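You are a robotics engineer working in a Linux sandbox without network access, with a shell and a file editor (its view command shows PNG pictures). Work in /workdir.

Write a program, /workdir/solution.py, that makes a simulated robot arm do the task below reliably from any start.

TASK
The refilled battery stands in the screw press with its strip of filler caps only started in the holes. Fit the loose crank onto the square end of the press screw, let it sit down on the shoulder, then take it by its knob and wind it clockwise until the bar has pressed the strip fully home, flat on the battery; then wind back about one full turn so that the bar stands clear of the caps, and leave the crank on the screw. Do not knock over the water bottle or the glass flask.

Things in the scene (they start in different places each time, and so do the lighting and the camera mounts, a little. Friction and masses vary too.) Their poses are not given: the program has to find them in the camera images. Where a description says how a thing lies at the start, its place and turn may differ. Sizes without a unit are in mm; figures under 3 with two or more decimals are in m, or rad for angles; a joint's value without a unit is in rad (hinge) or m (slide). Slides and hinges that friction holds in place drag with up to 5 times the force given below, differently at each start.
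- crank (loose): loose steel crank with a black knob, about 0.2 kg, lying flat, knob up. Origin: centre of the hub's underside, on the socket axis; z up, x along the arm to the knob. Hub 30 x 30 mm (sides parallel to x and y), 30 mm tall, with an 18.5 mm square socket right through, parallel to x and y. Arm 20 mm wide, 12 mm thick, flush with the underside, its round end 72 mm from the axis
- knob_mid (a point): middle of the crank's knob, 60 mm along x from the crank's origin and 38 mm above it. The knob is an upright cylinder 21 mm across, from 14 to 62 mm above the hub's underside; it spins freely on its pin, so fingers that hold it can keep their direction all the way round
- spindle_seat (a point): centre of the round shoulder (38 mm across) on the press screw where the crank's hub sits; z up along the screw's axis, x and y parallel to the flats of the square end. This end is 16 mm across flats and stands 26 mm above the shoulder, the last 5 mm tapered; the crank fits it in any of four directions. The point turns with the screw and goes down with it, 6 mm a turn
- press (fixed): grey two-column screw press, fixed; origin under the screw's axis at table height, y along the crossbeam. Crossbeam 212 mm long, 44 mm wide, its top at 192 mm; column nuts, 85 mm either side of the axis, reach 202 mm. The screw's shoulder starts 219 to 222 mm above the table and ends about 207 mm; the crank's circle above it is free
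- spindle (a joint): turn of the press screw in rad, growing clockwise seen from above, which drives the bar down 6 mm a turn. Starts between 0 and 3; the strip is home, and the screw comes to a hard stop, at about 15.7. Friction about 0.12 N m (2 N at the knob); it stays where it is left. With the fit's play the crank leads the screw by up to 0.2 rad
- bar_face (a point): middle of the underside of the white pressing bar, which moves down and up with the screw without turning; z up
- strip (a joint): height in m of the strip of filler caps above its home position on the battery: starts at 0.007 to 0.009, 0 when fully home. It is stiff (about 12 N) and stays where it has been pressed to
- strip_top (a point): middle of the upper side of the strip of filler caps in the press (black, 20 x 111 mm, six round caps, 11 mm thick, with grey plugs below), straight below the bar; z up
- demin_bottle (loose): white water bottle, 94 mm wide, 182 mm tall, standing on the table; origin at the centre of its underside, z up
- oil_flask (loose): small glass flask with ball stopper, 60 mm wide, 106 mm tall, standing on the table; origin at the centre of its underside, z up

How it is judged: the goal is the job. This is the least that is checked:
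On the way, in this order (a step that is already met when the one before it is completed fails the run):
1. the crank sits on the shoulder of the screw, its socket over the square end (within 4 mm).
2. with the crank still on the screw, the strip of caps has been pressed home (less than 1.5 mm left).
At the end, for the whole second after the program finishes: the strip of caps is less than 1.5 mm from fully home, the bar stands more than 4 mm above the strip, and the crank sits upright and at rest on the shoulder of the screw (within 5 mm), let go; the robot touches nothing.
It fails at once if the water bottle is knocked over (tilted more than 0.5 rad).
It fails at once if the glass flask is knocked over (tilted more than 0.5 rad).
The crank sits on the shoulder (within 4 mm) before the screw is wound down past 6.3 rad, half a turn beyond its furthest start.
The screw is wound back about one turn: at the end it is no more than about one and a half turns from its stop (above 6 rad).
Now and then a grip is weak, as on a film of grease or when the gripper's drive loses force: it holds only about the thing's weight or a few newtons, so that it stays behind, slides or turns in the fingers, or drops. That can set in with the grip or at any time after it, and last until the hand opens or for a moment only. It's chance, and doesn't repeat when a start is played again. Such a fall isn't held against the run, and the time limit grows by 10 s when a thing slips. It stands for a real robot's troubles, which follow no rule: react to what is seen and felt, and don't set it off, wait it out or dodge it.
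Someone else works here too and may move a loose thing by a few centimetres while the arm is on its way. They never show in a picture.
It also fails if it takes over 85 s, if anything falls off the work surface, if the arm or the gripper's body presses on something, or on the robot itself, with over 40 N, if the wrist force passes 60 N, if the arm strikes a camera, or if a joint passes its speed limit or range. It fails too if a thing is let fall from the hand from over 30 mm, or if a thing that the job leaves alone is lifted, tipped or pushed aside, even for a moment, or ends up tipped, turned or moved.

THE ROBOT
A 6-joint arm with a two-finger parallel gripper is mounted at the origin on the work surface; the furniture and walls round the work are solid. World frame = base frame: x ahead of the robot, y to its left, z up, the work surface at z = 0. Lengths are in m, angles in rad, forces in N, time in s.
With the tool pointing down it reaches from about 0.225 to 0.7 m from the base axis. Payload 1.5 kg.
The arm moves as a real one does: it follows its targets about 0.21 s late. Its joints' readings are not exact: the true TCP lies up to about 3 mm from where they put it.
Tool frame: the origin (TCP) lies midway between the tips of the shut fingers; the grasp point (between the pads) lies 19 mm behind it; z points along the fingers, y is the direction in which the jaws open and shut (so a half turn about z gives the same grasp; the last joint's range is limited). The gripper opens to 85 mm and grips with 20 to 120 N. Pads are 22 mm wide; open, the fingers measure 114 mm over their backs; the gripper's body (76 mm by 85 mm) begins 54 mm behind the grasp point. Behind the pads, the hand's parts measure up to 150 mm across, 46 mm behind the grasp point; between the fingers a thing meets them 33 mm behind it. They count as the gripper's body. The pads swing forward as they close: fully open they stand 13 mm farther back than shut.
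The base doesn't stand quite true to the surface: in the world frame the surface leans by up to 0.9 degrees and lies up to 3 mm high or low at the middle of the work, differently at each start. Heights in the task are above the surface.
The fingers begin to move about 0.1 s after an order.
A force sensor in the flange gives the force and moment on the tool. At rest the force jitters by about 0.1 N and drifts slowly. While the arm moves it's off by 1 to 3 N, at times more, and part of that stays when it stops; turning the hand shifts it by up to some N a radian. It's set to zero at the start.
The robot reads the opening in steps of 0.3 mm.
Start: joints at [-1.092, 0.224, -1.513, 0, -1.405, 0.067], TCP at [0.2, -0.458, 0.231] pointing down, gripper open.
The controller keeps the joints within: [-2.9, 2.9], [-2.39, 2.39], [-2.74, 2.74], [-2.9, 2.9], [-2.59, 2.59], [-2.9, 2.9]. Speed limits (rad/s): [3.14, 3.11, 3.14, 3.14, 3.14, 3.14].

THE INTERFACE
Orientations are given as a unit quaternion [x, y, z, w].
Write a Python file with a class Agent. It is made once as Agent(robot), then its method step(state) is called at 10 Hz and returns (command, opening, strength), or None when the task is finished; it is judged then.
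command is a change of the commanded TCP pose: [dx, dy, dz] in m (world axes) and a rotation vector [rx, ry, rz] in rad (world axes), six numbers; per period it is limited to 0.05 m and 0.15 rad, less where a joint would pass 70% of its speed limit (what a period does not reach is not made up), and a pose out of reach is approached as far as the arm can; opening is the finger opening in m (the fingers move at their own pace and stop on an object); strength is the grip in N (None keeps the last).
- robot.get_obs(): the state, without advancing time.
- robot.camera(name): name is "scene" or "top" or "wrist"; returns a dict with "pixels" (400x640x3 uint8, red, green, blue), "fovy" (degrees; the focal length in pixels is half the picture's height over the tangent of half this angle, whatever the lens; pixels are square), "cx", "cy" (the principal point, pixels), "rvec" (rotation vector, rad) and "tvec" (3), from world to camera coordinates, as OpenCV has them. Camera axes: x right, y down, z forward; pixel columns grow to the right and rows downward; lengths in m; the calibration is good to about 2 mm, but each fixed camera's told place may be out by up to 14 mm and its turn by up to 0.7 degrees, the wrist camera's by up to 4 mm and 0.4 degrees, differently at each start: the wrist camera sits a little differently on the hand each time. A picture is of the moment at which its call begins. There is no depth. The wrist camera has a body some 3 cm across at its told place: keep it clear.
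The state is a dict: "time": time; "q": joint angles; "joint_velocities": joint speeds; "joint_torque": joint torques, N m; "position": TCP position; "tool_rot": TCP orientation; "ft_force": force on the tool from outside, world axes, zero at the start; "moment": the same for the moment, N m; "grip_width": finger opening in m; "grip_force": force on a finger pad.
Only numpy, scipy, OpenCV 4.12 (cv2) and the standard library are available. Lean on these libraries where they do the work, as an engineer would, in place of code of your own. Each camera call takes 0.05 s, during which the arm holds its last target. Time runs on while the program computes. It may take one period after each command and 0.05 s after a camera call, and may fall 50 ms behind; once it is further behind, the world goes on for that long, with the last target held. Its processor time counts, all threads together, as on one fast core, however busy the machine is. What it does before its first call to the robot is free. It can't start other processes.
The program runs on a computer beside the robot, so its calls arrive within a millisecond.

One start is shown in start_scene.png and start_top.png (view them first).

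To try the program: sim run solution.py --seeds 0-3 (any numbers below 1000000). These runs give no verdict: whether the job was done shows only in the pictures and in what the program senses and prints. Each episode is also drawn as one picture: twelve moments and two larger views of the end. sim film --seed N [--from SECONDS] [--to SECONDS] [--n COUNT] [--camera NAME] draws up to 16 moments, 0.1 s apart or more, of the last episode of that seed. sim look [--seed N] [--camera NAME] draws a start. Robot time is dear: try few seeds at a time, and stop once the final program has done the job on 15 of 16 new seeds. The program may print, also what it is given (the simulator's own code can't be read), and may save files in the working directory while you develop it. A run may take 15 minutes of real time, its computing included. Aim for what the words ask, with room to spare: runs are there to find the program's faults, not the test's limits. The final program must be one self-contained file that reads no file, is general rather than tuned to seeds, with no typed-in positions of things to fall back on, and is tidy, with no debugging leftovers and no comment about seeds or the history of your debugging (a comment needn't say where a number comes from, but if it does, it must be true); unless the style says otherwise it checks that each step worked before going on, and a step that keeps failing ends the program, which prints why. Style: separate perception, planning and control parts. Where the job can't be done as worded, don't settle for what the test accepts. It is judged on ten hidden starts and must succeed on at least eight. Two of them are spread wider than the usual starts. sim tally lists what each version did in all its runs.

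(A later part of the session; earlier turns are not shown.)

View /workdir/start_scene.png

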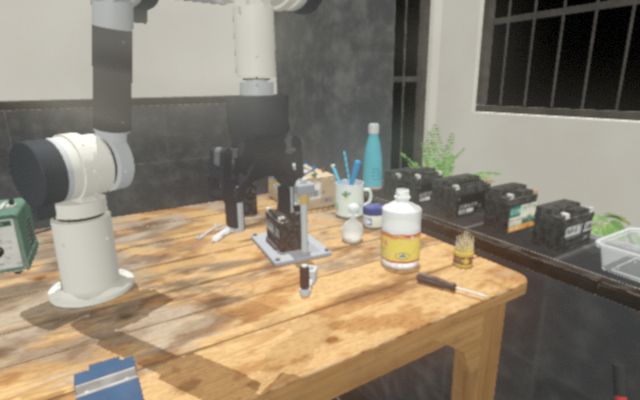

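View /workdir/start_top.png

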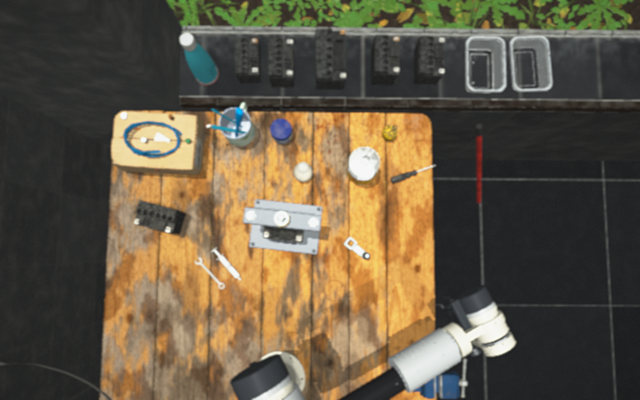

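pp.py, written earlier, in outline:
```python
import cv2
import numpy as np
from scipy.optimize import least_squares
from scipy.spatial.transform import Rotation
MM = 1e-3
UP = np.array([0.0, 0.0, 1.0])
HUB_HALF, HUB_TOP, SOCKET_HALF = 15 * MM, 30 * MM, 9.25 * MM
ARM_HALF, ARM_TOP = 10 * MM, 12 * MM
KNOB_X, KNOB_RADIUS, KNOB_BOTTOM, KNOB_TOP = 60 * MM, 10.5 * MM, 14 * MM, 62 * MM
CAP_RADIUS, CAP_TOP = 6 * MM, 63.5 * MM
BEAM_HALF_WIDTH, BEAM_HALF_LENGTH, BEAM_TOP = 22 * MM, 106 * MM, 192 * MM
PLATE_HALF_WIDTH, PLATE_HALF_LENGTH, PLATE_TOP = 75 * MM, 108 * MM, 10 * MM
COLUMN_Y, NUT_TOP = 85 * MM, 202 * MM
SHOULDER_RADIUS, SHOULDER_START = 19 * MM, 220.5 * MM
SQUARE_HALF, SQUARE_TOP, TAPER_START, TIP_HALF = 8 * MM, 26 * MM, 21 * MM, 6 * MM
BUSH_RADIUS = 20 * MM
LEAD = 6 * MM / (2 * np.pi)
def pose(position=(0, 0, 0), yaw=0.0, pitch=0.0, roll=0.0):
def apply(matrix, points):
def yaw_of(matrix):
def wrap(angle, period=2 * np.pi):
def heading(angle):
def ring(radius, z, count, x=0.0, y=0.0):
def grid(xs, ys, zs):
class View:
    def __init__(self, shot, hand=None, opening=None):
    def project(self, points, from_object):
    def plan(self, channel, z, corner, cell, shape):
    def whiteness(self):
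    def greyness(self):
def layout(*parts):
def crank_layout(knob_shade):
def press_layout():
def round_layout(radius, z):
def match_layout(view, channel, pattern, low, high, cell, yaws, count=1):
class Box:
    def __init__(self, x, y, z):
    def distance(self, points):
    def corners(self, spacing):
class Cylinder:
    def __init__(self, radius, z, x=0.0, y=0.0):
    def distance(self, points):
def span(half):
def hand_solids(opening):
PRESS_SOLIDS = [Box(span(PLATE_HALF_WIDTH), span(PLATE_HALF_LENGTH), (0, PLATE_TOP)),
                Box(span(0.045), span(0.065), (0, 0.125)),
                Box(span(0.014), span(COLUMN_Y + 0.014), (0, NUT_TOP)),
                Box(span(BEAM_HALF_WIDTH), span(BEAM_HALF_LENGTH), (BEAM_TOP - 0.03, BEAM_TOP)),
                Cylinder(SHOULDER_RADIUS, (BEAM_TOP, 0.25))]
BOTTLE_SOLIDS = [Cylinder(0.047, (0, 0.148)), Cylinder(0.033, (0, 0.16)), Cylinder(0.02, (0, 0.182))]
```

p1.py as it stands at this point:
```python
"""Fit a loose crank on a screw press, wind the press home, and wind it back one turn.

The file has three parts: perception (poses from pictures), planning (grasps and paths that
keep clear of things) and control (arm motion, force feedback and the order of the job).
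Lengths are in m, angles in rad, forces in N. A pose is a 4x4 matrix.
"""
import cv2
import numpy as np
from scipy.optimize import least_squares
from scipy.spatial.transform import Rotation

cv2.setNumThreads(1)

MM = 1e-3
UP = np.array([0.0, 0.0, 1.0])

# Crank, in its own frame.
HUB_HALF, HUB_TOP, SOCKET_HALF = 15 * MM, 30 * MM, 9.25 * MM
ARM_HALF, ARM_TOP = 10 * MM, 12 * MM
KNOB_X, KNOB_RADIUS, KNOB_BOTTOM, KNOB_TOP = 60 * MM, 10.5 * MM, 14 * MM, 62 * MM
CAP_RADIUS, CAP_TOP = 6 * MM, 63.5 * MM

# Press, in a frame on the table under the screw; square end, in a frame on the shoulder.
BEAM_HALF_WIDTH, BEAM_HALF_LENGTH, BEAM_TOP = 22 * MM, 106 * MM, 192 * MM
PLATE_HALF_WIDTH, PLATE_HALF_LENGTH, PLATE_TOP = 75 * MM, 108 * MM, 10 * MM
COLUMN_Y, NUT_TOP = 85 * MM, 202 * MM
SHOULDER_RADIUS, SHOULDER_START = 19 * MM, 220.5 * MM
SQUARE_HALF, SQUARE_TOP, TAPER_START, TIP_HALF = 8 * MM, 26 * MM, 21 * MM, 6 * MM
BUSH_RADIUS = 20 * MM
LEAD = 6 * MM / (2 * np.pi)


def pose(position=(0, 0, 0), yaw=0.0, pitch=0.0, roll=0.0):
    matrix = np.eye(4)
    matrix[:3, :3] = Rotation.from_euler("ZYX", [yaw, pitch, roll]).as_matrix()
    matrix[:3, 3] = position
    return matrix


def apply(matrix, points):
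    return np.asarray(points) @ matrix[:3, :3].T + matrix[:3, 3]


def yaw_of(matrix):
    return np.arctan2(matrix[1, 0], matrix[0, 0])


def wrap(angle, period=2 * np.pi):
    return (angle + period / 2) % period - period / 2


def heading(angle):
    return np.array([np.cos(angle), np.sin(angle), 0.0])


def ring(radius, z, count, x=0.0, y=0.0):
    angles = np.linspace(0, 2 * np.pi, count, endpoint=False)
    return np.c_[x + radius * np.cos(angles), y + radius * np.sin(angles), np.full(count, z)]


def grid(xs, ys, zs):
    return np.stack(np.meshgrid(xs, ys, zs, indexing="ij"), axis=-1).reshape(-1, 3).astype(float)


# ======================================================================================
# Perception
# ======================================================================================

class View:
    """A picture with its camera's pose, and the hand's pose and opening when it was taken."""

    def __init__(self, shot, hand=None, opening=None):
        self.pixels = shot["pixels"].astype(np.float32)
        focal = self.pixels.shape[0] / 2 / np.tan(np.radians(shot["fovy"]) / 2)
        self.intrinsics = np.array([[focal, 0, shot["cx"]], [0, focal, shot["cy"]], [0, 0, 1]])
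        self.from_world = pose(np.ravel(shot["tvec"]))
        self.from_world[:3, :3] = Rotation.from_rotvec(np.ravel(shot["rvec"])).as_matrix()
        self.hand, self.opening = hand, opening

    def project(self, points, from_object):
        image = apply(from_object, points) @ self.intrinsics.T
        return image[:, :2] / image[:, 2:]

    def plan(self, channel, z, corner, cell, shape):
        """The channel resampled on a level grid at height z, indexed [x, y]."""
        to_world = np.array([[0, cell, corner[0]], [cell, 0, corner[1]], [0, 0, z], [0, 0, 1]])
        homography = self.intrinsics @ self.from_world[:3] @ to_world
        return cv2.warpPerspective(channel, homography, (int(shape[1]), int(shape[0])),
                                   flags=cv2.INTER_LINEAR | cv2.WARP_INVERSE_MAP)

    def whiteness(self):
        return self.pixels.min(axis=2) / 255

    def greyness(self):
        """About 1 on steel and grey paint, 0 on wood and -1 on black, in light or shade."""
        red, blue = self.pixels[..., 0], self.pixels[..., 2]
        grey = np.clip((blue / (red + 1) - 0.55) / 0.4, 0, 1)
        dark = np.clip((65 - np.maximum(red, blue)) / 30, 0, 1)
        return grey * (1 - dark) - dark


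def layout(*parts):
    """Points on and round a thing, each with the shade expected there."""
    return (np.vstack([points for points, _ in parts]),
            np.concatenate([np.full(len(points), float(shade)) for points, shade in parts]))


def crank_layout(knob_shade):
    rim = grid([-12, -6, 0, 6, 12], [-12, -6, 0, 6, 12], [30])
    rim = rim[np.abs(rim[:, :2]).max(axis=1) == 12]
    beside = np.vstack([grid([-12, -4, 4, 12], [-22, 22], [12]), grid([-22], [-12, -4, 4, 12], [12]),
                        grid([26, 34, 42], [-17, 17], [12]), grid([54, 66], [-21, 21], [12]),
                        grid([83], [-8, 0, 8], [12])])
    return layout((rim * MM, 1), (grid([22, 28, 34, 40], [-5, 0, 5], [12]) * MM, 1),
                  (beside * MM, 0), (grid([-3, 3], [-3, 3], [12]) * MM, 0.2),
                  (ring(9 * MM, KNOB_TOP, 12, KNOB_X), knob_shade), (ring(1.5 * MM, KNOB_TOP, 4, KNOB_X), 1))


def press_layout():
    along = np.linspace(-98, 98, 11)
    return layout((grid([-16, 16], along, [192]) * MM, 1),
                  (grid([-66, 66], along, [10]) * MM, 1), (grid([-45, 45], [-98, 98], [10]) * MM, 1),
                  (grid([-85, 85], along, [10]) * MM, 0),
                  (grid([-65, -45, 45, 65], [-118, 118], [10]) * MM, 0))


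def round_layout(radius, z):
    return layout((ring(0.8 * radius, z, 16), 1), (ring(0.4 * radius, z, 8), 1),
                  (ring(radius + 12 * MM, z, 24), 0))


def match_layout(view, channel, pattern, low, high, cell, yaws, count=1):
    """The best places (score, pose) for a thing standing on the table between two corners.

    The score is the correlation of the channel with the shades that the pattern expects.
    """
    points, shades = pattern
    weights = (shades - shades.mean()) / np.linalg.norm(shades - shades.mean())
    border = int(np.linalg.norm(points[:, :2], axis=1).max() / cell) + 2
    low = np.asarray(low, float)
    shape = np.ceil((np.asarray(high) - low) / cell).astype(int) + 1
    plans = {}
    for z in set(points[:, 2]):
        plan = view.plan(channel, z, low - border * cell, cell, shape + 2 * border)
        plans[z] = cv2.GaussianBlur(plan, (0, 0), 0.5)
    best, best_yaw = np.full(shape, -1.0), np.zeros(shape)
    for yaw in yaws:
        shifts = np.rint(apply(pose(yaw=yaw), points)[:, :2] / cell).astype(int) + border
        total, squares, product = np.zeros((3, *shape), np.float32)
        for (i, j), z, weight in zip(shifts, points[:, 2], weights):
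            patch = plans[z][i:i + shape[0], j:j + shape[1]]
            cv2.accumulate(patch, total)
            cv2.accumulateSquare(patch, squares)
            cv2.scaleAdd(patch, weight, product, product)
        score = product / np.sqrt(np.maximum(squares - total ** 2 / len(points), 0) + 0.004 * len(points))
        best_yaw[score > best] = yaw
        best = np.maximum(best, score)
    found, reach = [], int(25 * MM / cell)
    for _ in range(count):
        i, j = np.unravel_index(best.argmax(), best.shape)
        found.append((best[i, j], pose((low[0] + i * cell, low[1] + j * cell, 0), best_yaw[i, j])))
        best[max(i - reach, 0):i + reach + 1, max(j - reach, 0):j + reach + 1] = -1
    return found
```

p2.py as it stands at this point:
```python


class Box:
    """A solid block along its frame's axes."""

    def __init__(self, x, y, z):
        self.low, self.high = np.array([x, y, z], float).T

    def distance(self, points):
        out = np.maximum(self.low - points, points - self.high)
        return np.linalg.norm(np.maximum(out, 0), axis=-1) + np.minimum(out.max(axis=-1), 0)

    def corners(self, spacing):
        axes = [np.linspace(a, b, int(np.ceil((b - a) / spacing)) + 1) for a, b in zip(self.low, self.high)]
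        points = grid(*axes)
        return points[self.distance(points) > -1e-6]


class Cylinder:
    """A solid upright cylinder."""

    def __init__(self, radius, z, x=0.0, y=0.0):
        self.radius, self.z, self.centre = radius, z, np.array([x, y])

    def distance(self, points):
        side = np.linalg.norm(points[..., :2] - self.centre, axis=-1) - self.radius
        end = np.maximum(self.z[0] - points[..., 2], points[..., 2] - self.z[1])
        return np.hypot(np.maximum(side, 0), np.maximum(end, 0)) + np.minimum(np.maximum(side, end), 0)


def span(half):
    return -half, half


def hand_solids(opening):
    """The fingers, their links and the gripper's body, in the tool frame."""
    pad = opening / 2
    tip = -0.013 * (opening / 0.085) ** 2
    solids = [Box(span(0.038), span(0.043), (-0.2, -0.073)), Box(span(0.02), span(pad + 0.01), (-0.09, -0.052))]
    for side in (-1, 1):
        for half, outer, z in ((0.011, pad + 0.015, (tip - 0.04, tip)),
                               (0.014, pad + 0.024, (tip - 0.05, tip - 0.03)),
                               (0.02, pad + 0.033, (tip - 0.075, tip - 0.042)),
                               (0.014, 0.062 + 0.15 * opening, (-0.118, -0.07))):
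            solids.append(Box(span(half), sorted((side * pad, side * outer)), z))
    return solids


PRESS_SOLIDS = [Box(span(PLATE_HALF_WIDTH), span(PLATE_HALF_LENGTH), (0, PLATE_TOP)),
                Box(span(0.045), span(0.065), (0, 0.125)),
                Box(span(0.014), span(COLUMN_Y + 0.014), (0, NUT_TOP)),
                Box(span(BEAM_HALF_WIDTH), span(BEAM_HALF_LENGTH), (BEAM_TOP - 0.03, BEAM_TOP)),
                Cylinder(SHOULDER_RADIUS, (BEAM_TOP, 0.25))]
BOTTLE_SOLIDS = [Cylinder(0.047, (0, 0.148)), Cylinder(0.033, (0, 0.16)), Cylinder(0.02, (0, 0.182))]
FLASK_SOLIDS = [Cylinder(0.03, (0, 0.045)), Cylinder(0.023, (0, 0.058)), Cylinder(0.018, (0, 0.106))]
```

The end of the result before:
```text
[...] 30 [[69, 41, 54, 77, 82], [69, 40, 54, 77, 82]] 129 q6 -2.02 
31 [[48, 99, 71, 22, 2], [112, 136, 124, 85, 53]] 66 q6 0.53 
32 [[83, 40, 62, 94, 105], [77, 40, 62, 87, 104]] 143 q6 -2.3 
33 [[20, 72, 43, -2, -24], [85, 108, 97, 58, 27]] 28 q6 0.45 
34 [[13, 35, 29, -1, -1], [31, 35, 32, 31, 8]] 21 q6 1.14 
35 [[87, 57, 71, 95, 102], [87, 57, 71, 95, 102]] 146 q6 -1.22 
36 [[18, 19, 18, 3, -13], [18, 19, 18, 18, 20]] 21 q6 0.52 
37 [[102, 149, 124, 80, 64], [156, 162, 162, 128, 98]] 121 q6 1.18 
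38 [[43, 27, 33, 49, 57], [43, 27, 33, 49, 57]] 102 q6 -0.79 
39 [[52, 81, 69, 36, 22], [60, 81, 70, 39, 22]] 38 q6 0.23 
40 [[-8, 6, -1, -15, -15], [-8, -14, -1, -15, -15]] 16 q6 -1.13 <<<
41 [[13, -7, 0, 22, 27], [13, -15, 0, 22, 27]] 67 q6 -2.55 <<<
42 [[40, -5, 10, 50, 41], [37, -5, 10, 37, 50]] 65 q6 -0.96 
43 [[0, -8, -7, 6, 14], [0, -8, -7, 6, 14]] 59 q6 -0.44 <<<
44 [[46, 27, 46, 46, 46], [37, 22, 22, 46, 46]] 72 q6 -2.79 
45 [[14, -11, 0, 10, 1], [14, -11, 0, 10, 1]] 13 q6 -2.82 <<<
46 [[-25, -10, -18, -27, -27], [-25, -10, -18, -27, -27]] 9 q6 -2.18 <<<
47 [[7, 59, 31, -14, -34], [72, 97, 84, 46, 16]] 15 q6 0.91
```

```bash
cd /workdir; cat > t3.py <<'E'
from pp import *
import pickle
res=pickle.load(open('d/res.pk','rb'))
cam=np.array([0.0856,-0.0208,-0.1416])
def pts(w): return np.vstack([b.corners(.012) for b in hand_solids(w)+[Box(*[(c-.018,c+.018) for c in cam])]])
def clear(T,H,obs):
    p=apply(T,H); p=np.vstack([p+UP*h for h in np.arange(0,.15,.04)])
    return min(s.distance(apply(np.linalg.inv(O),p)).min() for O,S in obs for s in S)
H=pts(.046); H2=pts(.04)
for s,(P,C,B,F) in enumerate(res):
    obs=[(P[0][1],PRESS_SOLIDS),(B[0][1],BOTTLE_SOLIDS),(F[0][1],FLASK_SOLIDS)]; c=C[0][1]
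    row=[]
    for fl in (0,np.pi):
        if abs(wrap(yaw_of(c)+fl-np.arctan2(c[1,3],c[0,3])))>2.75: continue
        for pit in (0,-.35,-.18,.18,.35):
          for ro in (0,-.12,.12,-.24,.24):
            T=c@pose((.003,0,.022),pitch=pit,roll=ro)@pose(yaw=fl,roll=np.pi)@pose((0,0,.012))
            k=Cylinder(.0105,(0,.064),.06).distance(apply(np.linalg.inv(c)@T,H)).min()
            row.append((int(1000*clear(T,H,obs)),round(fl),pit,ro,int(k*1000)))
    p=max(r for r in row if r[2]==0 and r[3]==0)
    if p[0]<20: print(s,p,max(r for r in row if r[2]==0),max(r for r in row if r[4]>3),max(row))
E
python3 t3.py
```

```text
2 (2, 0, 0, 0, 20) (11, 0, 0, 0.24, 21) (22, 0, -0.35, 0.24, 36) (22, 0, -0.35, 0.24, 36)
6 (13, 0, 0, 0, 20) (23, 0, 0, -0.12, 21) (43, 0, -0.35, 0.12, 37) (43, 0, -0.35, 0.12, 37)
9 (-13, 3, 0, 0, 20) (-6, 3, 0, -0.12, 21) (1, 3, 0.18, -0.24, 11) (1, 3, 0.35, -0.24, 3)
11 (7, 3, 0, 0, 20) (21, 3, 0, 0.24, 21) (27, 3, 0.18, 0.24, 11) (32, 3, 0.35, 0.24, 3)
14 (1, 0, 0, 0, 20) (11, 0, 0, -0.24, 21) (11, 0, 0, -0.24, 21) (11, 0, 0, -0.24, 21)
16 (-10, 3, 0, 0, 20) (17, 3, 0, -0.24, 21) (21, 3, 0.18, -0.24, 11) (36, 3, 0.35, -0.24, 3)
18 (17, 0, 0, 0, 20) (17, 0, 0, 0.24, 21) (30, 0, 0.18, -0.24, 11) (35, 0, 0.35, -0.24, 3)
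21 (-3, 0, 0, 0, 20) (3, 0, 0, -0.24, 21) (20, 0, -0.18, 0.24, 32) (20, 0, -0.18, 0.24, 32)
22 (-9, 0, 0, 0, 20) (2, 0, 0, 0.24, 21) (3, 0, 0.18, 0.24, 11) (3, 0, 0.35, 0.24, 3)
23 (8, 0, 0, 0, 20) (10, 0, 0, -0.24, 21) (23, 0, 0.18, -0.24, 11) (24, 0, 0.35, -0.24, 3)
27 (14, 3, 0, 0, 20) (18, 3, 0, -0.24, 21) (19, 3, -0.18, -0.24, 32) (19, 3, -0.18, -0.24, 32)
29 (-9, 3, 0, 0, 20) (-1, 3, 0, -0.24, 21) (4, 0, -0.35, -0.24, 36) (4, 0, -0.35, -0.24, 36)
36 (18, 3, 0, 0, 20) (34, 3, 0, 0.24, 21) (35, 3, -0.35, 0.24, 36) (36, 3, 0.35, 0.24, 3)
40 (-8, 3, 0, 0, 20) (4, 3, 0, 0.24, 21) (16, 0, -0.35, 0.24, 36) (16, 0, -0.35, 0.24, 36)
41 (13, 3, 0, 0, 20) (18, 3, 0, 0.12, 21) (31, 0, 0.18, 0.24, 11) (37, 0, 0.35, 0.24, 3)
43 (0, 3, 0, 0, 20) (13, 3, 0, 0.24, 21) (19, 3, 0.18, 0.24, 11) (24, 3, 0.35, 0.24, 3)
45 (14, 3, 0, 0, 20) (15, 3, 0, 0.24, 21) (19, 3, 0.18, -0.12, 10) (19, 3, 0.18, -0.12, 10)
46 (-25, 3, 0, 0, 20) (-10, 3, 0, 0.24, 21) (0, 0, -0.35, 0.24, 36) (0, 0, -0.35, 0.24, 36)
```

```bash
cd /workdir; cat > t3.py <<'E'
from pp import *
import pickle
res=pickle.load(open('d/res.pk','rb'))
cam=np.array([0.0856,-0.0208,-0.1416])
def pts(w):
    pad=w/2; tip=.013*(w/.085)**2; kn=.062+.15*w
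    hs=np.arange(0,.2,.008)
    prof=np.array([(0,pad+.009,.011),(.035,pad+.015,.011),(.046,pad+.032,.014),(.056,pad+.033,.02),(.09,kn,.02),(.105,kn,.02),(.12,.043,.02)])
    P=[]
    for h in np.arange(0,.121,.008):
        y=np.interp(h,prof[:,0],prof[:,1]); x=np.interp(h,prof[:,0],prof[:,2])
        P.append(grid([-x,0,x],[-y,y],[-h-tip])); P.append(grid([-x,x],[-pad,pad],[-h-tip]))
    return np.vstack(P+[Box(span(.038),span(.043),(-.24,-.073)).corners(.015),Box(*[(c-.018,c+.018) for c in cam]).corners(.018)])
def clear(T,H,obs):
    p=np.vstack([apply(T@pose((0,0,-h)),H) for h in np.arange(0,.2,.025)])
    return min(s.distance(apply(np.linalg.inv(O),p)).min() for O,S in obs for s in S)
H=pts(.044); H2=pts(.038)
for s,(P,C,B,F) in enumerate(res):
    obs=[(P[0][1],PRESS_SOLIDS),(B[0][1],BOTTLE_SOLIDS),(F[0][1],FLASK_SOLIDS)]; c=C[0][1]
    row=[]
    for k in range(4):
        fl=k*np.pi/2
        if abs(wrap(yaw_of(c)+fl-np.arctan2(c[1,3],c[0,3])))>2.75: continue
        for pit in (0,-.3,-.15,.15,.3):
            T=c@pose((0,0,.022 if k%2 else .018),yaw=fl)@pose(pitch=pit,roll=np.pi)@pose((0,0,.01))
            row.append((int(1000*clear(T,H2 if k%2 else H,obs)),k,pit))
    p=max(r for r in row if r[2]==0 and r[1]%2==0)
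    if p[0]<20: print(s,p,max(r for r in row if r[1]%2==0),max(r for r in row if r[2]==0),max(row))
E
python3 t3.py
```

```text
2 (0, 0, 0) (15, 0, -0.15) (20, 3, 0) (46, 3, 0.3)
4 (19, 2, 0) (38, 0, 0.3) (19, 2, 0) (38, 0, 0.3)
6 (15, 0, 0) (36, 0, -0.3) (34, 3, 0) (39, 3, -0.15)
9 (-13, 2, 0) (-5, 2, 0.3) (-13, 2, 0) (-5, 2, 0.3)
11 (3, 2, 0) (17, 2, -0.3) (3, 2, 0) (17, 2, -0.3)
14 (3, 0, 0) (10, 0, -0.3) (5, 3, 0) (22, 3, -0.3)
16 (-9, 2, 0) (9, 2, -0.3) (16, 3, 0) (32, 3, -0.3)
18 (14, 0, 0) (23, 0, 0.3) (14, 0, 0) (23, 0, 0.3)
21 (0, 0, 0) (0, 0, 0) (21, 3, 0) (36, 3, 0.3)
22 (-11, 0, 0) (-2, 0, -0.3) (17, 3, 0) (41, 3, 0.3)
23 (5, 0, 0) (22, 0, 0.3) (5, 0, 0) (22, 0, 0.3)
25 (17, 2, 0) (31, 2, -0.3) (17, 2, 0) (31, 2, -0.3)
29 (-11, 2, 0) (5, 0, -0.3) (12, 1, 0) (26, 1, 0.15)
36 (18, 2, 0) (28, 2, -0.3) (49, 3, 0) (55, 3, 0.3)
40 (-10, 2, 0) (7, 0, -0.3) (15, 3, 0) (35, 3, 0.3)
41 (7, 2, 0) (26, 2, -0.3) (24, 3, 0) (26, 3, 0.15)
43 (-4, 2, 0) (10, 2, -0.3) (23, 3, 0) (43, 3, 0.3)
45 (12, 2, 0) (12, 2, 0) (12, 2, 0) (12, 2, 0)
46 (-26, 2, 0) (-9, 2, 0.3) (3, 3, 0) (4, 1, -0.3)
```

```bash
cd /workdir; cat > t4.py <<'E'
from pp import *
import pickle
ims,log=pickle.load(open('d/p0.pk','rb'))
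out=[]
for i in (2,8):
    st,c=ims[i]; v=View(c); H=np.eye(4); H[:3,:3]=Rotation.from_quat(st['tool_rot']).as_matrix(); H[:3,3]=st['position']
    print((np.linalg.inv(v.from_world@H)).round(4))
    im=cv2.resize(np.clip(c['pixels'][240:360,220:550,::-1]*1.8,0,255).astype('uint8'),None,fx=5,fy=5,interpolation=cv2.INTER_CUBIC)
    w=st['grip_width']; tip=-.013*(w/.085)**2
    for p in v.project(grid([-.011,.011],[-w/2,w/2],[tip,tip-.0375]),v.from_world@H):
        cv2.circle(im,tuple(np.rint((p-[220,240]+.5)*5).astype(int)),4,(0,0,255),-1)
    out.append(im)
cv2.imwrite('m.png',np.vstack(out))
E
python3 t4.py
```

View /workdir/m.png

```text
[[-6.000e-04 -9.454e-01 -3.258e-01  8.560e-02]
 [ 1.000e+00 -2.000e-04 -1.400e-03 -2.080e-02]
 [ 1.200e-03 -3.258e-01  9.454e-01 -1.417e-01]
 [ 0.000e+00  0.000e+00  0.000e+00  1.000e+00]]
[[-6.000e-04 -9.454e-01 -3.258e-01  8.560e-02]
 [ 1.000e+00 -2.000e-04 -1.400e-03 -2.080e-02]
 [ 1.200e-03 -3.258e-01  9.454e-01 -1.417e-01]
 [ 0.000e+00  0.000e+00  0.000e+00  1.000e+00]]
```

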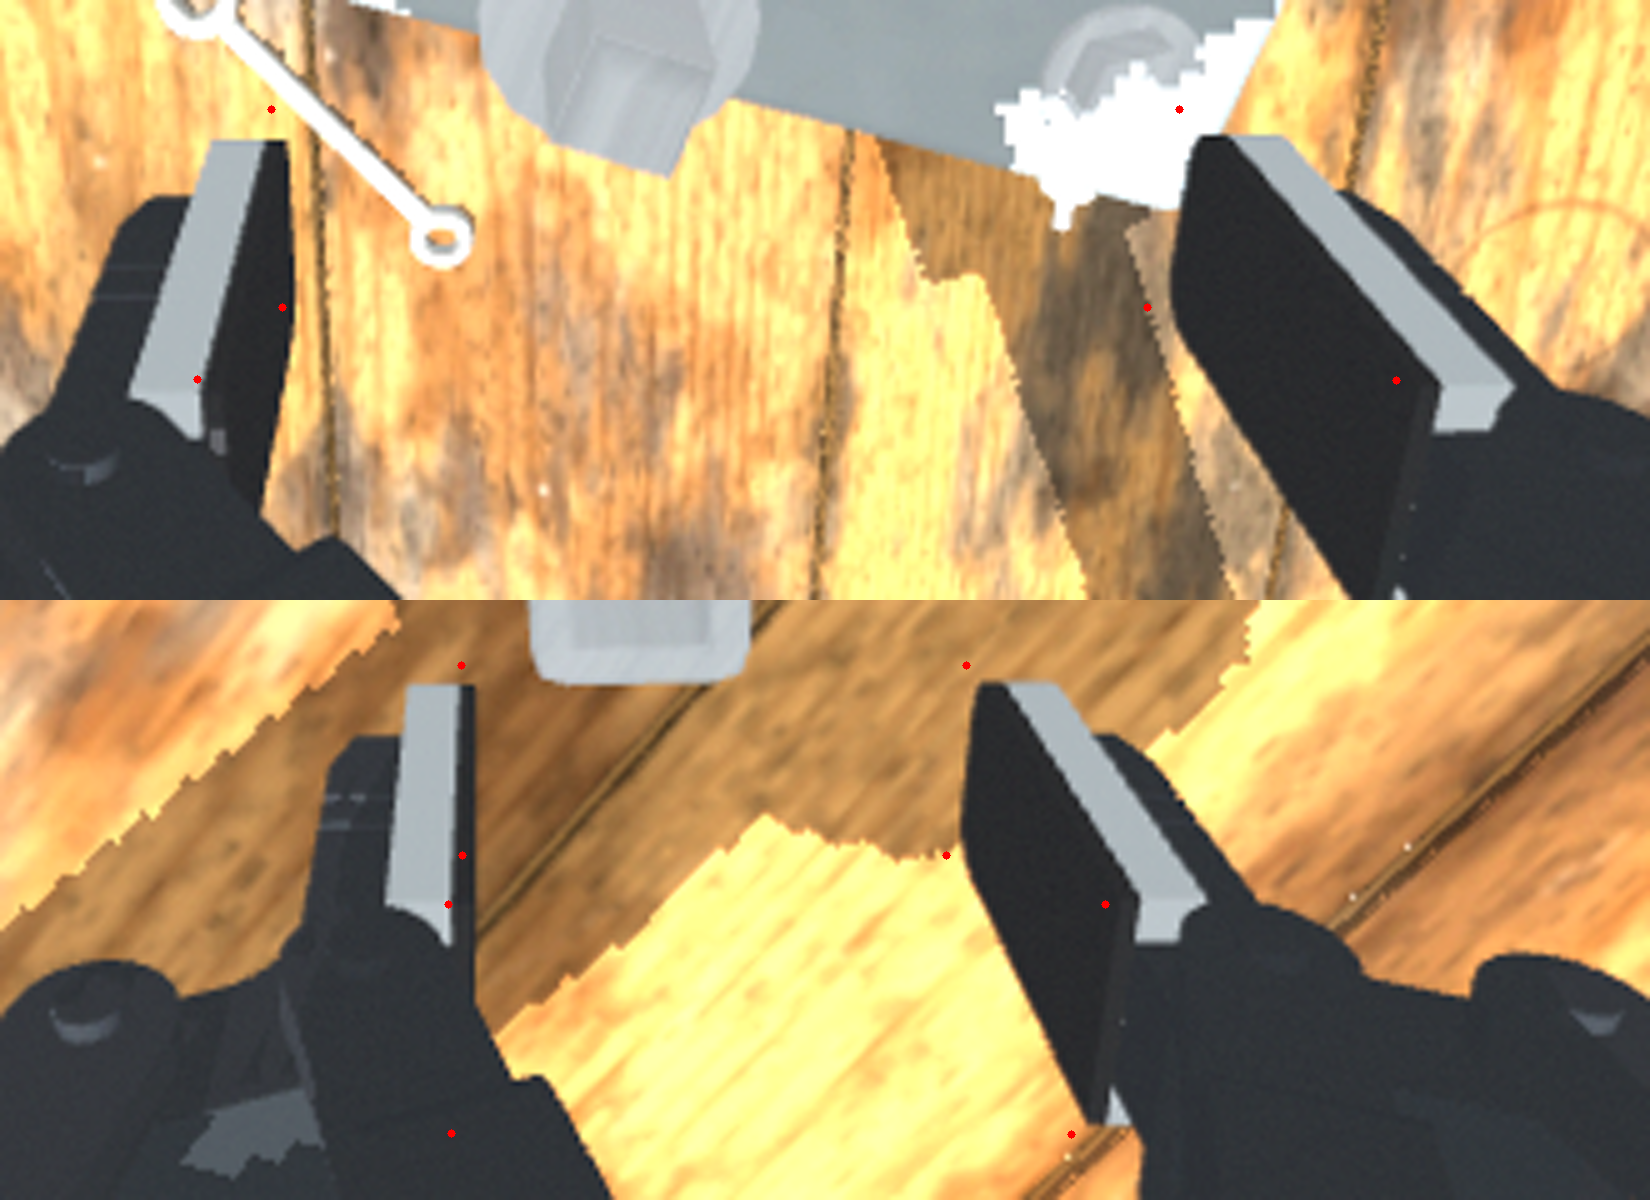

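```bash
cd /workdir; cat > p3.py <<'E'


def segment(a, b, spacing=2.5 * MM):
    """Points with tangents (n x 6) along a straight edge, its corners left out."""
    a, b = np.array(a, float), np.array(b, float)
    count = max(int(np.linalg.norm(b - a) / spacing), 2)
    points = a + np.outer((np.arange(count) + 1) / (count + 1), b - a)
    return np.c_[points, np.tile((b - a) / np.linalg.norm(b - a), (count, 1))]


def circle(radius, z, x=0.0):
    points = ring(radius, z, int(2 * np.pi * radius / (2.5 * MM)), x)
    return np.c_[points, np.cross(UP, points - (x, 0, z)) / radius]


def square(half, z, rounding=0.0):
    end = half - rounding
    return np.vstack([edge for side in (-half, half) for edge in
                      (segment((-end, side, z), (end, side, z)), segment((side, -end, z), (side, end, z)))])


def uprights(half, bottom, top):
    return np.vstack([segment((x, y, bottom), (x, y, top)) for x in span(half) for y in span(half)])


class Shape:
    """The edges of a thing, the solids that may hide them, and its round sides."""

    def __init__(self, edges, solids=(), round_sides=()):
        self.edges, self.solids, self.round_sides = np.vstack(edges), solids, round_sides

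    def visible_edges(self, view, place):
        eye = np.linalg.inv(view.from_world @ place)[:3, 3]
        edges = [self.edges]
        for side in self.round_sides:
            across = np.cross(UP, eye - (*side.centre, 0))
            for offset in np.outer((-1, 1), across[:2] * side.radius / np.linalg.norm(across)):
                edges.append(segment(*[(*(side.centre + offset), z) for z in side.z]))
        edges = np.vstack(edges)
        rays = eye - edges[:, :3]
        rays /= np.linalg.norm(rays, axis=1, keepdims=True)
        samples = edges[:, None, :3] + rays[:, None] * np.geomspace(1.5 * MM, 0.09, 24)[:, None]
        hidden = np.abs(np.sum(rays * edges[:, 3:], axis=1)) > 0.97
        for solid in self.solids:
            hidden |= (solid.distance(samples) < -0.2 * MM).any(axis=1)
        if self.solids:
            in_hand = apply(np.linalg.inv(view.hand) @ place, samples)
            for solid in hand_solids(view.opening):
                hidden |= (solid.distance(in_hand) < 0.5 * MM).any(axis=1)
        return edges[~hidden]


def crank_shape():
    wall, hub = (SOCKET_HALF, HUB_HALF - 0.5 * MM), span(HUB_HALF - 0.5 * MM)
    other_wall, height = (-wall[1], -wall[0]), (0, HUB_TOP - 0.5 * MM)
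    knob = Cylinder(KNOB_RADIUS, (KNOB_BOTTOM + 2 * MM, KNOB_TOP - 2 * MM), KNOB_X)
    arm_end = circle(12 * MM, ARM_TOP, KNOB_X)
    edges = [square(hub[1], height[1], 2 * MM), square(hub[1], 0.5 * MM, 2 * MM),
             uprights(hub[1] - 0.3 * MM, 2 * MM, HUB_TOP - 2 * MM),
             square(SOCKET_HALF, HUB_TOP), square(SOCKET_HALF, 0), arm_end[arm_end[:, 0] > KNOB_X - 5 * MM],
             circle(KNOB_RADIUS - 0.5 * MM, KNOB_TOP - 1 * MM, KNOB_X), circle(CAP_RADIUS, CAP_TOP, KNOB_X)]
    for y in span(ARM_HALF - 0.3 * MM):
        edges += [segment((HUB_HALF, y, z), (52 * MM, y, z)) for z in (0.3 * MM, ARM_TOP - 0.3 * MM)]
    solids = [Box(wall, hub, height), Box(other_wall, hub, height), Box(hub, wall, height),
              Box(hub, other_wall, height), Box((HUB_HALF, KNOB_X), span(ARM_HALF - 0.3 * MM), (0, ARM_TOP - 0.3 * MM)),
              Cylinder(KNOB_RADIUS - 0.3 * MM, knob.z, KNOB_X)]
    return Shape(edges, solids, [knob])


def pads_shape(opening):
    """The light grey sides of the finger pads, and the pads' tips, in the tool frame."""
    tip, edges = -pad_setback(opening), []
    for side in (-1, 1):
        face, inner, outer = side * (opening / 2 + np.array([0, PAD_RUBBER, PAD_THICKNESS]))
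        edges += [segment((PAD_HALF, y, tip), (PAD_HALF, y, tip - 35 * MM), 2 * MM) for y in (inner, outer)]
        edges += [segment((PAD_HALF, face, tip), (PAD_HALF, outer, tip), 0.6 * MM),
                  segment((-PAD_HALF, face, tip), (PAD_HALF, face, tip), 2 * MM)]
    return Shape(edges)


CRANK = crank_shape()
SQUARE_SOLID = Box(span(SQUARE_HALF), span(SQUARE_HALF), (0, TAPER_START))
SHOULDER_SOLID = Cylinder(SHOULDER_RADIUS, (-SHOULDER_THICKNESS, 0))
SHOULDER = Shape([circle(SHOULDER_RADIUS, 0)], [SHOULDER_SOLID, Cylinder(11 * MM, (0, SQUARE_TOP))])
SQUARE_END = Shape([square(SQUARE_HALF, 0), square(TIP_HALF, SQUARE_TOP), square(SQUARE_HALF, TAPER_START),
                    uprights(SQUARE_HALF, 0, TAPER_START)],
                   [SQUARE_SOLID, Box(span(TIP_HALF), span(TIP_HALF), (0, SQUARE_TOP))])
BEAM = Shape([circle(BUSH_RADIUS, BEAM_TOP)]
             + [segment((x, -0.1, BEAM_TOP), (x, 0.1, BEAM_TOP), 8 * MM) for x in span(BEAM_HALF_WIDTH)]
             + [segment((-0.02, y, BEAM_TOP), (0.02, y, BEAM_TOP), 5 * MM) for y in span(BEAM_HALF_LENGTH)],
             [Cylinder(BUSH_RADIUS, (BEAM_TOP, BEAM_TOP + 5 * MM)),
              Cylinder(SHOULDER_RADIUS + 2 * MM, (SHOULDER_START - 8 * MM, SHOULDER_START)),
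              Cylinder(12 * MM, (BEAM_TOP, SHOULDER_START + SQUARE_TOP))])


def edge_profiles(view, edges, place, reach):
    """Edge pixels, their normals, offsets along these, and the edge strength (0 to 1) at each."""
    to_camera = view.from_world @ place
    pixels = view.project(edges[:, :3], to_camera)
    tangents = view.project(edges[:, :3] + 0.1 * MM * edges[:, 3:], to_camera) - pixels
    tangents /= np.linalg.norm(tangents, axis=1, keepdims=True)
    normals = tangents[:, ::-1] * (1, -1)
    offsets = np.arange(-reach - 1, reach + 1.1, 0.5)
    profile = 0
    for along in (-1.5, 0, 1.5):
        at = (pixels + along * tangents)[:, None] + normals[:, None] * offsets[:, None]
        profile = profile + cv2.remap(view.tones, at.astype(np.float32), None, cv2.INTER_LINEAR,
                                      borderMode=cv2.BORDER_REPLICATE) / 3
    step = np.linalg.norm(profile[:, 2:] - profile[:, :-2], axis=2)
    step[((pixels < 3) | (pixels > np.array(view.pixels.shape[1::-1]) - 4)).any(axis=1)] = 0
    return pixels, normals, offsets[1:-1], step / (step + 0.04)


def find_edges(view, edges, place, reach):
    """For each model edge point, the likeliest edge pixel near it, the normal and a weight."""
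    pixels, normals, offsets, strength = edge_profiles(view, edges, place, reach)
    before, middle, after = strength[:, :-2], strength[:, 1:-1], strength[:, 2:]
    merit = middle * (middle >= before) * (middle > after) * np.exp(-0.5 * (offsets[1:-1] / reach) ** 2)
    pick = np.arange(len(edges)), merit.argmax(axis=1)
    bend = np.minimum(before[pick] - 2 * middle[pick] + after[pick], -1e-6)
    shift = offsets[1:-1][pick[1]] + np.clip(0.25 * (before[pick] - after[pick]) / bend, -0.25, 0.25)
    return pixels + normals * shift[:, None], normals, middle[pick] * (merit[pick] > 0)


def edge_score(view, shape, place):
    """How well the picture's edges lie on those of the shape, from 0 to 1."""
    edges = shape.visible_edges(view, place)
    if len(edges) < 10:
        return 0.0
    found, _, weight = find_edges(view, edges, place, 2.5)
    miss = np.linalg.norm(found - view.project(edges[:, :3], view.from_world @ place), axis=1)
    return float(np.mean(np.minimum(2 * weight, 1) * np.exp(-0.5 * miss ** 2)))


def fit_edges(parts, places, spread, reaches):
    """Parameters, normally distributed about zero with the given spread, that fit the pictures.

    parts lists (view, shape); places(parameters) gives the pose of each in its view's world.
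    """
    spread = np.asarray(spread, float)
    scaled = np.zeros(len(spread))
    for reach in reaches:
        matches = []
        for (view, shape), place in zip(parts, places(scaled * spread)):
            edges = shape.visible_edges(view, place)
            matches.append((edges[:, :3], *find_edges(view, edges, place, reach)) if len(edges) else None)

        def residuals(guess):
            out = [guess * 0.3]
            for (view, _), place, match in zip(parts, places(guess * spread), matches):
                if match:
                    points, found, normals, weight = match
                    miss = np.sum((view.project(points, view.from_world @ place) - found) * normals, axis=1)
                    scale = 0.25 * reach
                    out.append(weight * scale * np.sign(miss) * np.sqrt(np.log1p((miss / scale) ** 2)))
            return np.concatenate(out)

        scaled = least_squares(residuals, scaled, max_nfev=6, ftol=1e-3, diff_step=None).x
    return scaled * spread
E
python3 - <<'E'
s=open('/workdir/p1.py').read()
s=s.replace("LEAD =","SHOULDER_THICKNESS = 6 * MM\nPAD_HALF, PAD_RUBBER, PAD_THICKNESS = 11 * MM, 1.5 * MM, 7.5 * MM\nLEAD =")
s=s.replace("        self.hand, self.opening = hand, opening\n","""        self.hand, self.opening = hand, opening
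        self.tones = cv2.GaussianBlur(np.log(self.pixels + 25), (0, 0), 0.6)
""")
open('/workdir/p1.py','w').write(s)
s=open('/workdir/p2.py').read()
s=s.replace("def hand_solids","""def pad_setback(opening):
    \"\"\"How far behind the TCP the fingertips stand: each pad swings on a link 57.5 mm long.\"\"\"
    return 0.0572 - np.sqrt(0.0575 ** 2 - (opening / 2 - 0.0058) ** 2)


def hand_solids""").replace("-0.013 * (opening / 0.085) ** 2","-pad_setback(opening)")
open('/workdir/p2.py','w').write(s)
E
cat p1.py p2.py p3.py > pp.py; cat > t5.py <<'E'
from pp import *
import pickle,time
np.set_printoptions(precision=2,suppress=True,linewidth=200)
ims,log=pickle.load(open('d/p0.pk','rb'))
def mk(i):
    st,c=ims[i]; H=np.eye(4); H[:3,:3]=Rotation.from_quat(st['tool_rot']).as_matrix(); H[:3,3]=st['position']
    return View(c,H,st['grip_width'])
V=[mk(i) for i in range(9)]
def draw(v,items,h=55,g=1.6,Z=550):
    c=v.project(items[0][0].edges[:,:3],v.from_world@items[0][1]); c=((c.min(0)+c.max(0))/2).astype(int)
    k=Z/(2*h); M=np.array([[k,0,-(c[0]-h)*k],[0,k,-(c[1]-h)*k]])
    im=cv2.warpAffine(np.clip(v.pixels[...,::-1]*g,0,255).astype('uint8'),M,(Z,Z),flags=cv2.INTER_CUBIC)
    for sh,T in items:
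        e=sh.visible_edges(v,T)
        for p in v.project(e[:,:3],v.from_world@T): cv2.circle(im,tuple(np.rint(M@[*p,1]).astype(int)),2,(0,0,255),-1)
    return im
def cam(v,x): return np.linalg.inv(v.from_world)@pose(x[:3],*x[3:6])@v.from_world
if __name__=='__main__':
    for v in (V[2],V[8]):
        S=pads_shape(v.opening); t=time.process_time()
        x=fit_edges([(v,S)],lambda x:[cam(v,x)@v.hand],[.003]*3+[.003]*3,[9,6,4,2.5,2]); print(x*1000,edge_score(v,S,cam(v,x)@v.hand),time.process_time()-t)
        if v is V[2]: x0=x
    out=[draw(V[2],[(pads_shape(V[2].opening),cam(V[2],x0)@V[2].hand)],140)]
    C=pose(x0[:3],*x0[3:])
    for v in V: v.from_world=C@v.from_world
    for i in (1,2,3,4):
        v=V[i]
        print(match_layout(v,v.greyness(),layout((grid([-17,17],np.linspace(-100,100,21),[192])*MM,1),(grid([-27,27],np.linspace(-100,100,21),[192])*MM,0),(grid([-15,-5,5,15],[-111,111],[192])*MM,0),(grid([-15,-5,5,15],[-101,101],[192])*MM,1)),(.44,.1),(.52,.18),.002,np.arange(-.4,-.1,.02))[0])
    P=match_layout(V[1],V[1].greyness(),press_layout(),(.44,.1),(.52,.18),.002,np.arange(-.4,-.1,.02))[0];print(P); P=P[1]
    vs=V[1:5]
    def pl(x): 
        B=P@pose(x[:3],x[3]); return [B]*4+[B@pose((0,0,SHOULDER_START+x[4]))]*4
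    t=time.process_time()
    x=fit_edges([(v,BEAM) for v in vs]+[(v,SHOULDER) for v in vs],pl,[.005]*3+[.05,.002],[10,6,4,2.5]); print(x*1000,time.process_time()-t)
    B,S=pl(x)[0],pl(x)[-1]
    for v in vs: print(np.array([edge_score(v,SQUARE_END,S@pose(yaw=a)) for a in np.arange(-.8,.8,.1)]))
    sc=[sum(edge_score(v,SQUARE_END,S@pose(yaw=a)) for v in vs) for a in np.arange(-.8,.8,.05)]; a=np.arange(-.8,.8,.05)[np.argmax(sc)]; print(a)
    out+=[draw(v,[(SHOULDER,S),(BEAM,B),(SQUARE_END,S@pose(yaw=a))]) for v in vs]+[draw(vs[1],[(BEAM,B)],160)]
    for i in (5,7,8):
        v=V[i]; t=time.process_time()
        m=match_layout(v,v.greyness(),crank_layout(-.8),(.38,-.25),(.5,-.12),.002,np.arange(0,6.28,.1),2); K=m[0][1]
        x=fit_edges([(v,CRANK)],lambda x:[K@pose(x[:3],*x[3:])],[.005]*3+[.1,.01,.01],[6,4,2.5,2]); K=K@pose(x[:3],*x[3:])
        print(m[0][0],m[1][0],K[:3,3]*1000,yaw_of(K),x[4:],edge_score(v,CRANK,K),time.process_time()-t)
        out.append(draw(v,[(CRANK,K)],75))
    cv2.imwrite('m.png',np.vstack([np.hstack(out[i:i+3]) for i in (0,3,6)]))
E
python3 t5.py
```

View /workdir/m.png

```text
[ 2.99  2.21 -1.73 -3.69 -8.43 -1.21] 0.7160468188628861 0.03086525299999998
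[ 2.53  1.91 -1.64 -3.   -7.28 -2.32] 0.7498073550167449 0.020538125999999934
(np.float64(0.7561190724372864), array([[ 0.96,  0.3 ,  0.  ,  0.47],
       [-0.3 ,  0.96, -0.  ,  0.14],
       [-0.  ,  0.  ,  1.  ,  0.  ],
       [ 0.  ,  0.  ,  0.  ,  1.  ]]))
(np.float64(0.7456449270248413), array([[ 0.96,  0.28,  0.  ,  0.47],
       [-0.28,  0.96, -0.  ,  0.14],
       [-0.  ,  0.  ,  1.  ,  0.  ],
       [ 0.  ,  0.  ,  0.  ,  1.  ]]))
(np.float64(0.8154436349868774), array([[ 0.96,  0.28,  0.  ,  0.47],
       [-0.28,  0.96, -0.  ,  0.14],
       [-0.  ,  0.  ,  1.  ,  0.  ],
       [ 0.  ,  0.  ,  0.  ,  1.  ]]))
(np.float64(0.7011801600456238), array([[ 0.97,  0.26,  0.  ,  0.47],
       [-0.26,  0.97, -0.  ,  0.14],
       [-0.  ,  0.  ,  1.  ,  0.  ],
       [ 0.  ,  0.  ,  0.  ,  1.  ]]))
(np.float64(0.56778484582901), array([[ 0.97,  0.26,  0.  ,  0.46],
       [-0.26,  0.97, -0.  ,  0.14],
       [-0.  ,  0.  ,  1.  ,  0.  ],
       [ 0.  ,  0.  ,  0.  ,  1.  ]]))
[  2.73   3.63   3.07 -26.37   0.95] 0.12428371500000002
[0.54 0.5  0.53 0.57 0.51 0.51 0.54 0.48 0.49 0.48 0.48 0.46 0.55 0.55 0.53 0.52]
[0.45 0.45 0.48 0.51 0.52 0.49 0.46 0.49 0.51 0.49 0.48 0.46 0.41 0.45 0.46 0.48]
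[0.22 0.23 0.21 0.19 0.19 0.17 0.19 0.19 0.21 0.23 0.28 0.32 0.26 0.19 0.22 0.22]
[0.35 0.39 0.45 0.37 0.42 0.43 0.44 0.52 0.45 0.44 0.44 0.42 0.4  0.37 0.4  0.38]
0.1500000000000008
0.9564214944839478 0.5691948533058167 [ 432.12 -186.47    1.14] 0.6650457909163265 [ 0.01 -0.  ] 0.9011796889370557 0.11329700700000034
0.8240578770637512 0.667310357093811 [ 431.75 -185.25    0.09] 0.6701677122891282 [0.02 0.  ] 0.7975589608050763 0.127737738
0.8204716444015503 0.6906119585037231 [ 431.82 -185.1     0.39] 0.6692780436336618 [0.01 0.  ] 0.7923387921660654 0.12478907599999989
```

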